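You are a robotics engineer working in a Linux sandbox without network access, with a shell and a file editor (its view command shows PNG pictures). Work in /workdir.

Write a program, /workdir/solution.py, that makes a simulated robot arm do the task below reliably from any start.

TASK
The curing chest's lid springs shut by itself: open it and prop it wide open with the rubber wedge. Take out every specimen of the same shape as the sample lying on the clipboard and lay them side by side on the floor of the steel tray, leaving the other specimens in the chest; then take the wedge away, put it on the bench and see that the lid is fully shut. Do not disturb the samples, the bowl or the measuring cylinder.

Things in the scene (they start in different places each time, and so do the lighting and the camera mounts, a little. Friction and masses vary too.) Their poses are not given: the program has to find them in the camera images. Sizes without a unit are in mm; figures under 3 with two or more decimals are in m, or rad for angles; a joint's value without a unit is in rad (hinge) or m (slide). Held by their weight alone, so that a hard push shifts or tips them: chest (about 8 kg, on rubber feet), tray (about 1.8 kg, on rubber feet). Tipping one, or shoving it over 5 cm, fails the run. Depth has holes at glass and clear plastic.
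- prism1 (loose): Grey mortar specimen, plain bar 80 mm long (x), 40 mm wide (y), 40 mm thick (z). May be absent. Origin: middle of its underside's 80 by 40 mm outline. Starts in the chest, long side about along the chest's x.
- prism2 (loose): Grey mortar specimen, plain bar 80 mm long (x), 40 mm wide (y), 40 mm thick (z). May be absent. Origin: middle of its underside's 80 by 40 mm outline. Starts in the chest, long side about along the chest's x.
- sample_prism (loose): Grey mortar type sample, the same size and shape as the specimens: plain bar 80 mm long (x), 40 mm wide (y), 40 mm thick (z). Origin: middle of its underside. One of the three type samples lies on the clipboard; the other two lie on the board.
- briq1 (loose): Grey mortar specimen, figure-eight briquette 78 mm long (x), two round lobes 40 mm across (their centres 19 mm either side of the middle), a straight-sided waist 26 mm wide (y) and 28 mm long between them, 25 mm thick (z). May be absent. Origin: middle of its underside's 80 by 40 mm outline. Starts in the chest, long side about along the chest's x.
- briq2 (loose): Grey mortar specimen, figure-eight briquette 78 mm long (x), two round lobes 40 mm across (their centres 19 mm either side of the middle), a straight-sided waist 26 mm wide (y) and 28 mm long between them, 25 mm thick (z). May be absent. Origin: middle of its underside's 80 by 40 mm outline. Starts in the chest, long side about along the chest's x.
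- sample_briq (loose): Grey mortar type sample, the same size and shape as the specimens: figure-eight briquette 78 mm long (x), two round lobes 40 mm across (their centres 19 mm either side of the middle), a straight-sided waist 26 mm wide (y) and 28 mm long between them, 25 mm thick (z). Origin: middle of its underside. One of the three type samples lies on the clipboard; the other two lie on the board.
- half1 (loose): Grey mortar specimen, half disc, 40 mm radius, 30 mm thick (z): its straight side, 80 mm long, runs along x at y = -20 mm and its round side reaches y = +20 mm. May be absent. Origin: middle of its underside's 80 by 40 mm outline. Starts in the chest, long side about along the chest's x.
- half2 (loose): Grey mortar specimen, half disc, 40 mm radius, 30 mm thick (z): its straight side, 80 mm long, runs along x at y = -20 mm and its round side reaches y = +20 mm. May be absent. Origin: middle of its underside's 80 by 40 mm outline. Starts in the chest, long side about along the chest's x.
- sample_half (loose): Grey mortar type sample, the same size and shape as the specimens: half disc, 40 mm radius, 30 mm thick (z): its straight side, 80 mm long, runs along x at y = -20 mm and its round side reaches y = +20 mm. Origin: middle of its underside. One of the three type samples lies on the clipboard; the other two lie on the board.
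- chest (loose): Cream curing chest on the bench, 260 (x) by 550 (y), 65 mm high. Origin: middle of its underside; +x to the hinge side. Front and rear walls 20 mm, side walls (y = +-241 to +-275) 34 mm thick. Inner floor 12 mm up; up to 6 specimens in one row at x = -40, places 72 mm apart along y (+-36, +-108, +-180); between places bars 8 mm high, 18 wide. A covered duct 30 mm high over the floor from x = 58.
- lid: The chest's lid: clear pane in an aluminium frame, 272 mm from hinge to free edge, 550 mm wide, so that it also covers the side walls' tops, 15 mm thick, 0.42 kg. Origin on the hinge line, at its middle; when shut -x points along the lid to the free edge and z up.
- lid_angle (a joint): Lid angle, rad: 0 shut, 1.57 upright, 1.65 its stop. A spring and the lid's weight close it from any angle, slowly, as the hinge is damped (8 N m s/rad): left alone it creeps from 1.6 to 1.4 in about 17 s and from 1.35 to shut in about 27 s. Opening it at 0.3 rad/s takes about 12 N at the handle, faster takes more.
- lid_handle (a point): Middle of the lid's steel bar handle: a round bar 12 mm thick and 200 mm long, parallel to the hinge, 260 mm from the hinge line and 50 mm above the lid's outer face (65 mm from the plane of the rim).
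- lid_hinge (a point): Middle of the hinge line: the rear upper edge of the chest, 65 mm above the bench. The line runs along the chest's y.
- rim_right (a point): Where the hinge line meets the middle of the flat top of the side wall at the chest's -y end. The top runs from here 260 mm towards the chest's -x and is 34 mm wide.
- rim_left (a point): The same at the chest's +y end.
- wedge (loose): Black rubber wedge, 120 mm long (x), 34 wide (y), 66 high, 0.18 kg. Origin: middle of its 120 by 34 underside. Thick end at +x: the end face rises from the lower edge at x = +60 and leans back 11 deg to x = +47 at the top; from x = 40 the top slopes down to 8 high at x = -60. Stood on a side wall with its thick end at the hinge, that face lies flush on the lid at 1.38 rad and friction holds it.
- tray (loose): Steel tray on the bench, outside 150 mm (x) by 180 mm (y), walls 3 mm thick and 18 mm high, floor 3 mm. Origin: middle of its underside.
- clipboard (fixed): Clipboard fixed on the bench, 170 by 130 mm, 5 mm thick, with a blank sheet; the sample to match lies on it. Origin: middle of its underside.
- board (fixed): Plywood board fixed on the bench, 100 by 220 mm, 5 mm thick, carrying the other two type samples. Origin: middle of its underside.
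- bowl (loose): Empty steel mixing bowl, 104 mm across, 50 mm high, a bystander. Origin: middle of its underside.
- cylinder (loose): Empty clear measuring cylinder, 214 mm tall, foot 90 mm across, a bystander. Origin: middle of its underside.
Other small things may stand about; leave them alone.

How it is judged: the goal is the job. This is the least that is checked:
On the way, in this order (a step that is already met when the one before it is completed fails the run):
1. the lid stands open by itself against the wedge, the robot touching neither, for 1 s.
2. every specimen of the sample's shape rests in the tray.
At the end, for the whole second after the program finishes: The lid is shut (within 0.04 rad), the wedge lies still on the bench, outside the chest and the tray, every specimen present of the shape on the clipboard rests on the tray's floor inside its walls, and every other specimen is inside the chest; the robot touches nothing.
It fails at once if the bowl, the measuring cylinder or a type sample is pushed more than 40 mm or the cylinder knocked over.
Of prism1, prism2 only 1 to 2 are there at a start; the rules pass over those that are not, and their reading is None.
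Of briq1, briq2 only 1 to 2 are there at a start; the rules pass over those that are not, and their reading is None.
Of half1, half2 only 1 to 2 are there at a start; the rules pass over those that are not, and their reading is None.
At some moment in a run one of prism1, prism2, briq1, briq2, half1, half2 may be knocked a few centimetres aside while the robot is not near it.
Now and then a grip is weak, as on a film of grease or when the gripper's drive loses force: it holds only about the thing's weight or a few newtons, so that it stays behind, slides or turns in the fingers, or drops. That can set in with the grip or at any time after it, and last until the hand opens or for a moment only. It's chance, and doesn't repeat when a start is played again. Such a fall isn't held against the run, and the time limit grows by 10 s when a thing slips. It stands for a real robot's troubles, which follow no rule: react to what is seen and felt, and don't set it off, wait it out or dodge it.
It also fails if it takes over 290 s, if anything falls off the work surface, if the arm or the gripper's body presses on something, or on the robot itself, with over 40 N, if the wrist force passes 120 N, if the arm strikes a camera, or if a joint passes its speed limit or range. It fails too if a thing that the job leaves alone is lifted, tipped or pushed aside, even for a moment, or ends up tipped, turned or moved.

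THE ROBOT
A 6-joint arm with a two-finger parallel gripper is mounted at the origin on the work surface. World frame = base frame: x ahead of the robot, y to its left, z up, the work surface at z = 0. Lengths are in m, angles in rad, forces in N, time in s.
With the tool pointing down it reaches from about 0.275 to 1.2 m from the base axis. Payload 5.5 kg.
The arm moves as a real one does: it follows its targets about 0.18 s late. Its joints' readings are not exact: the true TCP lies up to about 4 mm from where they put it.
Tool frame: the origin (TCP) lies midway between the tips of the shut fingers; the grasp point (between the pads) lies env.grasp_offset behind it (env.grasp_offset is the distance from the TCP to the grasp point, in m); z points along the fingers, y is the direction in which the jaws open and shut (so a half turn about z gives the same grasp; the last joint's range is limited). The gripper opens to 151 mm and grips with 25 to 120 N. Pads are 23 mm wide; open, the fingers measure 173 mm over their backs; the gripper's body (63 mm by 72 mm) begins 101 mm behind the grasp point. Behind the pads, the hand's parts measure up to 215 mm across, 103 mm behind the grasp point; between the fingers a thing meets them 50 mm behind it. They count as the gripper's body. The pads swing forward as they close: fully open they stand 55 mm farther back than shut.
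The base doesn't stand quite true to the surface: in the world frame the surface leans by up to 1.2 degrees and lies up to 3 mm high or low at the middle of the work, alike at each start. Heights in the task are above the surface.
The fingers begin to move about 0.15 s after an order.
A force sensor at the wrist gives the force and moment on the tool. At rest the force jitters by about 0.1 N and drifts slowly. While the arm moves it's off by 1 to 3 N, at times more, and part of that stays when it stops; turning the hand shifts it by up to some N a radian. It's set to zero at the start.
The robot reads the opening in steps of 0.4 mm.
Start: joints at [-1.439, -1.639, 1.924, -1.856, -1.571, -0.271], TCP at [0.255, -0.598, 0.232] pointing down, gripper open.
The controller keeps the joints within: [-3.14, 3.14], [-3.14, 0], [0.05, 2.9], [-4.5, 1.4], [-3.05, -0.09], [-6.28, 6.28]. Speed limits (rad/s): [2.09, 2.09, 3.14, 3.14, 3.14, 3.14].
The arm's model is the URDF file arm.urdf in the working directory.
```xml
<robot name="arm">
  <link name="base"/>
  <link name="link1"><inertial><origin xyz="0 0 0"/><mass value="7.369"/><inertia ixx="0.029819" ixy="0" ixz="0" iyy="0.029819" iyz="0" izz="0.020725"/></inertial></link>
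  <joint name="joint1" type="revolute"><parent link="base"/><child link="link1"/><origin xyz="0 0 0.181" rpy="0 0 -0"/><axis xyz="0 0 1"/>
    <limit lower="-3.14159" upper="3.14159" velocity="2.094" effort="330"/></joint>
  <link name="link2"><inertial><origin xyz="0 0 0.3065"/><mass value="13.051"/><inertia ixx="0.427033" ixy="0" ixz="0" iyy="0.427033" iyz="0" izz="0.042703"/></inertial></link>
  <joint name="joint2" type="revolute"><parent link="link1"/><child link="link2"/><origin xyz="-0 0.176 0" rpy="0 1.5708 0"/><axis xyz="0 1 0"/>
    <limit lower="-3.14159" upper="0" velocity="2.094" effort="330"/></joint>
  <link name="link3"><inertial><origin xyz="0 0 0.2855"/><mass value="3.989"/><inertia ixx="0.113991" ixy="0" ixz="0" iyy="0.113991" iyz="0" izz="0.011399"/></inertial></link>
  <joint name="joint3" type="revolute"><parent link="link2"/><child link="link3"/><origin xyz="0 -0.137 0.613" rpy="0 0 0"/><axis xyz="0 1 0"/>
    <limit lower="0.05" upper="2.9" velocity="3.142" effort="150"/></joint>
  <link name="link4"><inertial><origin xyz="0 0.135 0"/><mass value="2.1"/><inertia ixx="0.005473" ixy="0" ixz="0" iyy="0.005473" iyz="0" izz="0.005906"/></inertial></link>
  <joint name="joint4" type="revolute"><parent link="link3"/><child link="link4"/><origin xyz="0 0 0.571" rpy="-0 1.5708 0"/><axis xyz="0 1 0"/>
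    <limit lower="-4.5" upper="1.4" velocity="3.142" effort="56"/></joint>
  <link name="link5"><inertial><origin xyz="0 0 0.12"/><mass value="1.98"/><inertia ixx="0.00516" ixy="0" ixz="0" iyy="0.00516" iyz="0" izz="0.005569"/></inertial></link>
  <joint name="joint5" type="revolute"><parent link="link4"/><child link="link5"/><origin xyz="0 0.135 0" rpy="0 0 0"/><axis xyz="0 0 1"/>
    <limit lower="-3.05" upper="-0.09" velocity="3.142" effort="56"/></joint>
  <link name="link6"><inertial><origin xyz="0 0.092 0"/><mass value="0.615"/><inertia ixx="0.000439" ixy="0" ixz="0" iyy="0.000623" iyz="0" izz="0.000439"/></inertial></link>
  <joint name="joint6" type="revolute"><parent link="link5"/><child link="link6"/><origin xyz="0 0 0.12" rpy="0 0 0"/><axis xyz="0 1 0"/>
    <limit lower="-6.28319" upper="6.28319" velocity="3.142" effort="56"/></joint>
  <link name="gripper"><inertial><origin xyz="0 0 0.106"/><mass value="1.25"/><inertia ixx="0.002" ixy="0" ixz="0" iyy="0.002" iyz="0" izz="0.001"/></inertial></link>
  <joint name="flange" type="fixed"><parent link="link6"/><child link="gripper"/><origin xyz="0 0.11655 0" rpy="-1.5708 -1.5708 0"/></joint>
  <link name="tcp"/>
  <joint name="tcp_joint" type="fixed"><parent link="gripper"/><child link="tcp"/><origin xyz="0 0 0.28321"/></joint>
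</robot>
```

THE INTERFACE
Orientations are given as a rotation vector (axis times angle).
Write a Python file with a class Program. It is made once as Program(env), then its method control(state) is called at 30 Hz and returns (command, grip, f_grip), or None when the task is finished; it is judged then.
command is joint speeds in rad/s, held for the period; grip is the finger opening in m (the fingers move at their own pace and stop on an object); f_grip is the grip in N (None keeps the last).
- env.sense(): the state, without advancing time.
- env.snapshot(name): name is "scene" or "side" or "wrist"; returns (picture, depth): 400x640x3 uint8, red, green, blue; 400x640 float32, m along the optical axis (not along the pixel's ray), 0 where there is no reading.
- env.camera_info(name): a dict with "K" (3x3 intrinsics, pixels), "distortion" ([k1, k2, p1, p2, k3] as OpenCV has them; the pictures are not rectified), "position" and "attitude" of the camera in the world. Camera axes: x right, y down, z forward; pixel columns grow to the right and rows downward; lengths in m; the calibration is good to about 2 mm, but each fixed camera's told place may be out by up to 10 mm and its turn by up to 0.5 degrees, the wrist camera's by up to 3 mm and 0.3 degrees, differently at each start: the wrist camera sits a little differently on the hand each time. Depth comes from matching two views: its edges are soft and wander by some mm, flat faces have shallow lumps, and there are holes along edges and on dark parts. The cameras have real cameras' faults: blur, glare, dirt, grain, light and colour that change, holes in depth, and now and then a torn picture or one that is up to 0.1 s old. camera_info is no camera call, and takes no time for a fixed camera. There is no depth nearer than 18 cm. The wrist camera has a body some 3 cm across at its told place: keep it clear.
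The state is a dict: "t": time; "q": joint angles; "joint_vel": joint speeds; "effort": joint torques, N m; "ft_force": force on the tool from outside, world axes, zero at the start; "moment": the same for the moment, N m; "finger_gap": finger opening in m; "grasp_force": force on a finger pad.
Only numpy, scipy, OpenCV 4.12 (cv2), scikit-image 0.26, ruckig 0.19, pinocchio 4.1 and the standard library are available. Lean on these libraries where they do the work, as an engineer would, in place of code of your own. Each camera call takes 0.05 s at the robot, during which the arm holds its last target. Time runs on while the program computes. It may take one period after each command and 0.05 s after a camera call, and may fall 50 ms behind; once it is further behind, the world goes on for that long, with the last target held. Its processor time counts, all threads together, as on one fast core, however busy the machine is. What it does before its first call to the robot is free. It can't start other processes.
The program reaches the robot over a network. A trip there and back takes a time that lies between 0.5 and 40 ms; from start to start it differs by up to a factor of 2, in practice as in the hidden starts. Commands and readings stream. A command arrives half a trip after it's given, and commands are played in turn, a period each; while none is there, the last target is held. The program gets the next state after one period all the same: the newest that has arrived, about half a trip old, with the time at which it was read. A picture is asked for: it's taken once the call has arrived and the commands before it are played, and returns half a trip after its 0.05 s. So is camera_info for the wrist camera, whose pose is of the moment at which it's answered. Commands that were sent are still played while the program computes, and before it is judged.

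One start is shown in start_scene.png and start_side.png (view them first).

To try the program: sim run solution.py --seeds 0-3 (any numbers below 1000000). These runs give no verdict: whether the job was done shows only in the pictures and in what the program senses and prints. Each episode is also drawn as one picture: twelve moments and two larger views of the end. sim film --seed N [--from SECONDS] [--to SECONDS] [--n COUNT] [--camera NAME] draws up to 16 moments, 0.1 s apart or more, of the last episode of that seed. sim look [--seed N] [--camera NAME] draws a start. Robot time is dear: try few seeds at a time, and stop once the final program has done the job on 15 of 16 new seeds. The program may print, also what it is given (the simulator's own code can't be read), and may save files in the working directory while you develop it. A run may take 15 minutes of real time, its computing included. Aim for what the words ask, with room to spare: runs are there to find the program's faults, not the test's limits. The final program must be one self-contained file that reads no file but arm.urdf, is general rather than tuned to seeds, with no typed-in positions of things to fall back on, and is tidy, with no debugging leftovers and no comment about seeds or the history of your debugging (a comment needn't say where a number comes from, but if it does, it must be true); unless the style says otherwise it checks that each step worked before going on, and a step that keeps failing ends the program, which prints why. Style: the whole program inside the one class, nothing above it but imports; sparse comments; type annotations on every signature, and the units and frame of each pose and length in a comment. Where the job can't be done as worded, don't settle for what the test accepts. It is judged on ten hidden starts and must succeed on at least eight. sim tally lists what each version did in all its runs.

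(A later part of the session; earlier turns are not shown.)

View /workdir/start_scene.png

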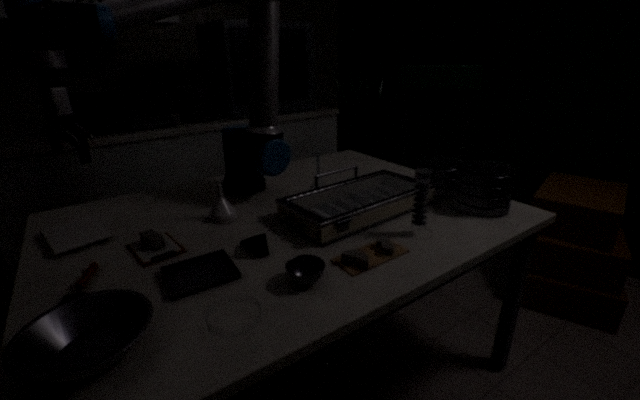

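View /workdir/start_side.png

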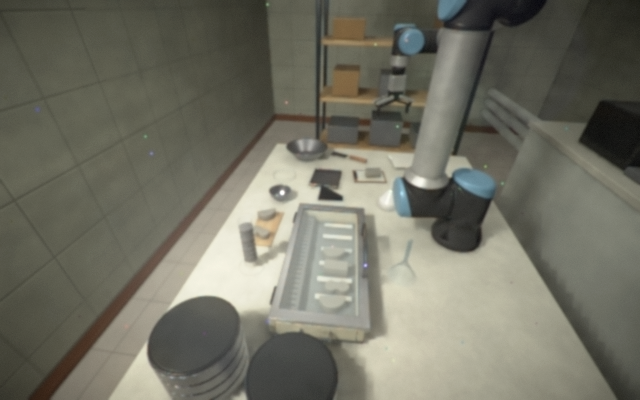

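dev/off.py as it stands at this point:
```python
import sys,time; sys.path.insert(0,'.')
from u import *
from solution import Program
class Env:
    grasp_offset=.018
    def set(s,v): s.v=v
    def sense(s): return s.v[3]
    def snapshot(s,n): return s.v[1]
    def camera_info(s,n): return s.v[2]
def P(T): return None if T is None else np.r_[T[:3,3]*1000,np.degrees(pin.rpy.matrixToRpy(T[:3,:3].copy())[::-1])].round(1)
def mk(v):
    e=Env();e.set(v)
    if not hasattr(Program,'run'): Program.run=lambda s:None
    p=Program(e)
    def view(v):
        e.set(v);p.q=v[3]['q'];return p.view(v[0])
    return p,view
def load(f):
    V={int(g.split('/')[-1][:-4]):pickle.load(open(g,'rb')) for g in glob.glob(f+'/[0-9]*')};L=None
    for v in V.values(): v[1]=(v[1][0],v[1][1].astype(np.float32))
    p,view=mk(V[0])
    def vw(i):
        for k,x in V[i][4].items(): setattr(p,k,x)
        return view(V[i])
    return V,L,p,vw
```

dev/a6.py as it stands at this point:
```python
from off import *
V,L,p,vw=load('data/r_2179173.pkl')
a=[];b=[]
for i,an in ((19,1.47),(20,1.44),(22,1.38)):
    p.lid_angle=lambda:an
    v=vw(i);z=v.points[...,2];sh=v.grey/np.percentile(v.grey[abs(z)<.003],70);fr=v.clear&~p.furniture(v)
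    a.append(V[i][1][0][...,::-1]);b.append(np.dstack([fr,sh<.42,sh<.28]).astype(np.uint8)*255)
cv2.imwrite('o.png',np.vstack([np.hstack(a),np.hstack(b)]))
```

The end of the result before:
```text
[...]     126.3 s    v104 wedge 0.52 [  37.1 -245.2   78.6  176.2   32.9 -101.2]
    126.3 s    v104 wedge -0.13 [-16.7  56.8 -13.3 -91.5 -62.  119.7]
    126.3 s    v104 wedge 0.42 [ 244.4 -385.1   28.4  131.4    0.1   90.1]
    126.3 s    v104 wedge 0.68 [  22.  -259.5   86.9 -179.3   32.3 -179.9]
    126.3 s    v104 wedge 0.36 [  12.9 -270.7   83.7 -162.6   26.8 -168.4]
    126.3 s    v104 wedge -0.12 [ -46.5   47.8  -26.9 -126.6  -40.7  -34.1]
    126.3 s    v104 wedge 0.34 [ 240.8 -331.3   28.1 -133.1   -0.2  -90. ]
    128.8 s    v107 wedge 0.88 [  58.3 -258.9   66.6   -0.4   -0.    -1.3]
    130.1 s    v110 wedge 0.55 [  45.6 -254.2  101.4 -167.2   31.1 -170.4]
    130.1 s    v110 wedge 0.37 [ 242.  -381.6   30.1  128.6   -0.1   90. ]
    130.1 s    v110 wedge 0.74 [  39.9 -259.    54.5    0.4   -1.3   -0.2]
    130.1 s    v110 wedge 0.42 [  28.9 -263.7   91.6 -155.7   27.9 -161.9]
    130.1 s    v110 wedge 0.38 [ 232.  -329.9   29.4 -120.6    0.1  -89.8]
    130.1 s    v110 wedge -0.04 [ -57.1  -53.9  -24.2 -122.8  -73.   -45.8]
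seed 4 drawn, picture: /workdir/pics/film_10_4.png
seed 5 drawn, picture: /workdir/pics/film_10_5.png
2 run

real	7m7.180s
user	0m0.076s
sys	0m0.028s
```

```bash
cd /workdir; cat > dev/a6.py <<'E'
from off import *
V,L,p,vw=load('data/r185409')
a=[];b=[];c=[]
for i,an in ((18,1.54),(96,1.2),(104,1.17)):
    p.lid_angle=lambda:an
    v=vw(i);z=v.points[...,2];sh=v.grey/np.percentile(v.grey[abs(z)<.003],70);fr=v.clear&~p.furniture(v)
    a.append(V[i][1][0][...,::-1]);b.append(np.dstack([fr,sh<.42,sh<.28]).astype(np.uint8)*255)
    k=cv2.applyColorMap(np.clip(np.nan_to_num(z)/.2*255,0,255).astype(np.uint8),cv2.COLORMAP_TURBO);k[np.isnan(z)]=0;c.append(k)
cv2.imwrite('o.png',np.vstack([np.hstack(x)[:300] for x in (a,b,c)]))
del p.lid_angle
for i in sorted(V):
    if V[i][0]=='side' and i: vw(i);print(i,round(V[i][3]['t']),round(p.lid_angle(),3),end=' | ')
E
python3 dev/a6.py
```

View /workdir/o.png

View /workdir/pics/film_10_5.png

```text
Traceback (most recent call last):
  File "/workdir/dev/a6.py", line 6, in <module>
    v=vw(i);z=v.points[...,2];sh=v.grey/np.percentile(v.grey[abs(z)<.003],70);fr=v.clear&~p.furniture(v)
  File "/workdir/dev/off.py", line 23, in vw
    for k,x in V[i][4].items(): setattr(p,k,x)
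               ~^^^
KeyError: 18
```

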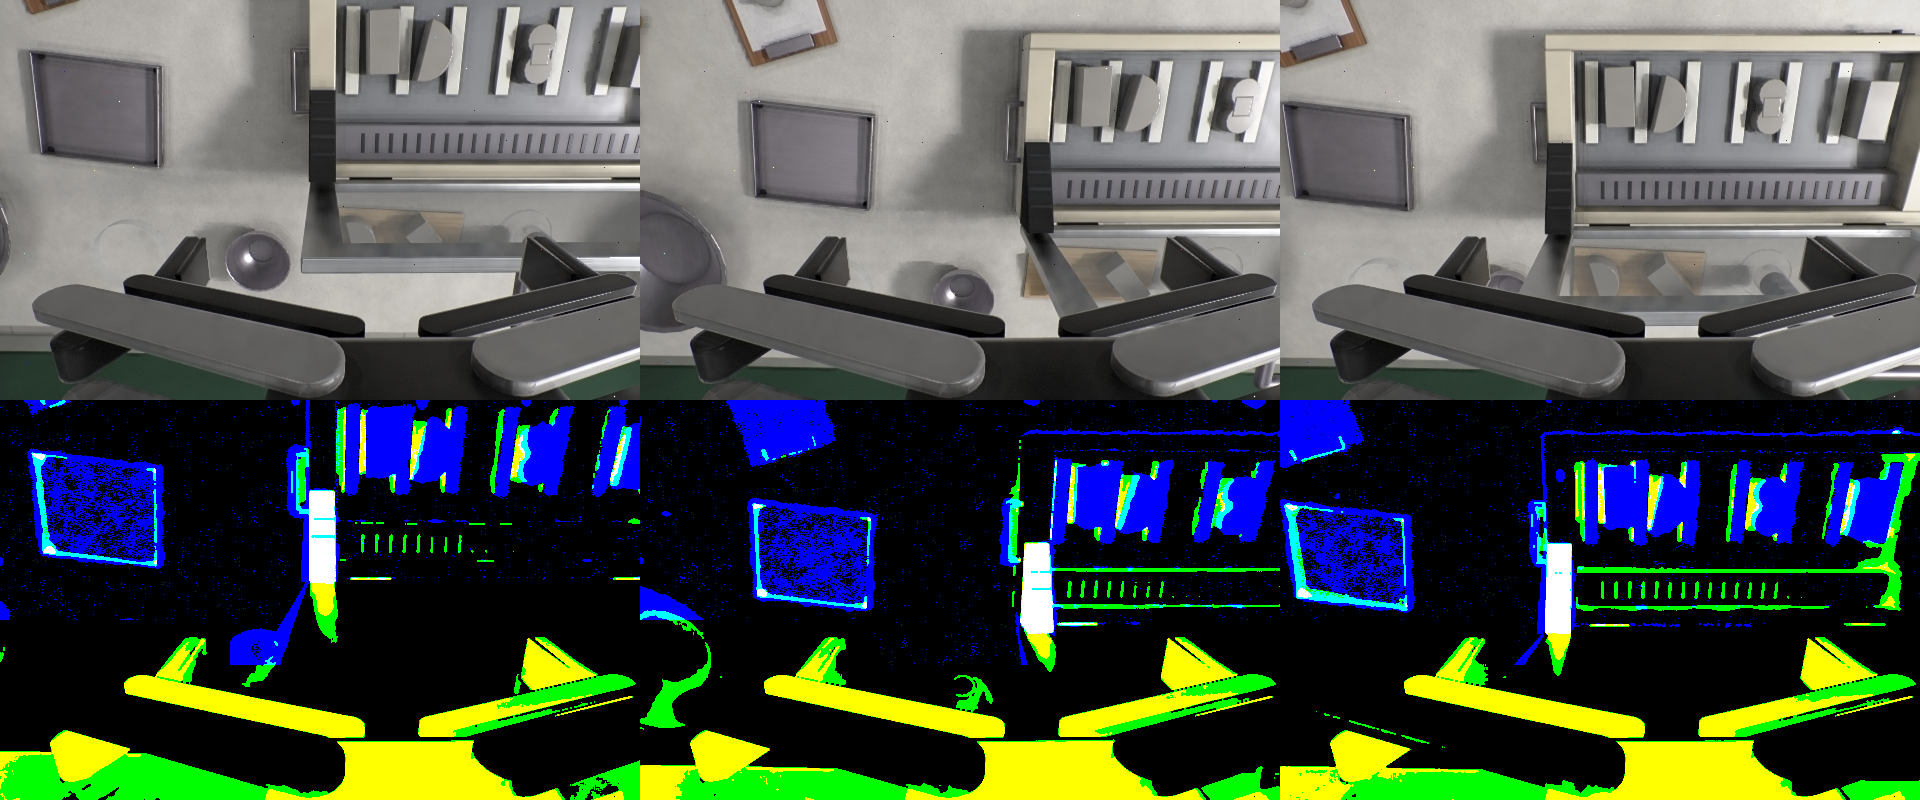

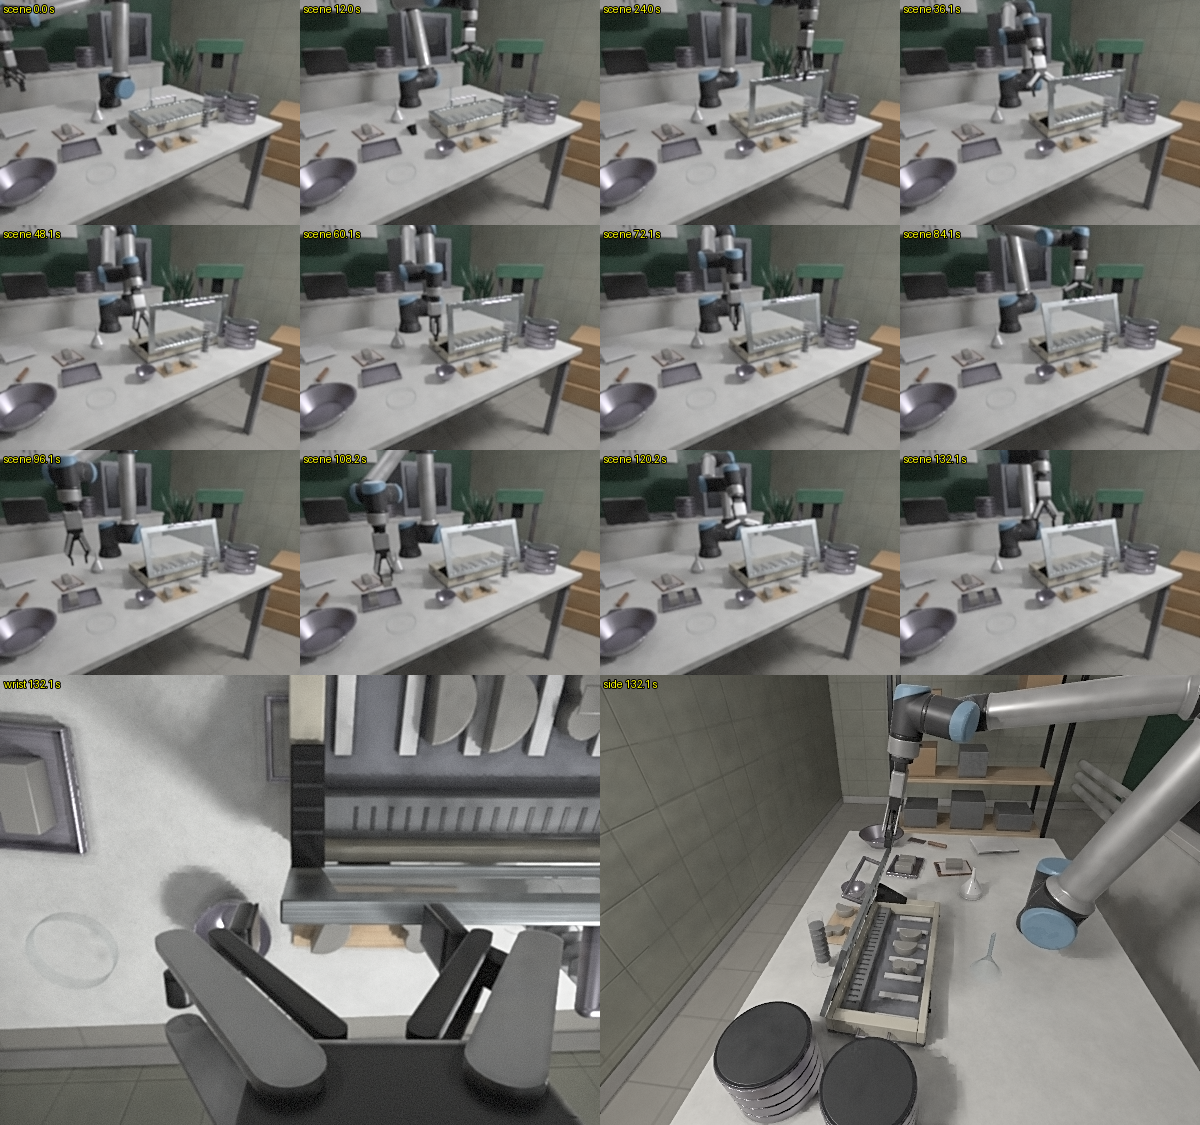

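```bash
cd /workdir; sed -i 's/(18,1.54),(96,1.2),(104,1.17)/(17,1.54),(95,1.24),(103,1.23)/' dev/a6.py; python3 dev/a6.py
```

View /workdir/o.png

```text
8 11 -0.013 | 24 45 1.61 | 32 62 1.47 | 40 65 1.416 | 48 69 1.369 | 56 73 1.349 | 64 77 1.328 | 72 80 1.305 | 96 118 1.25 | 104 126 1.25 |
```

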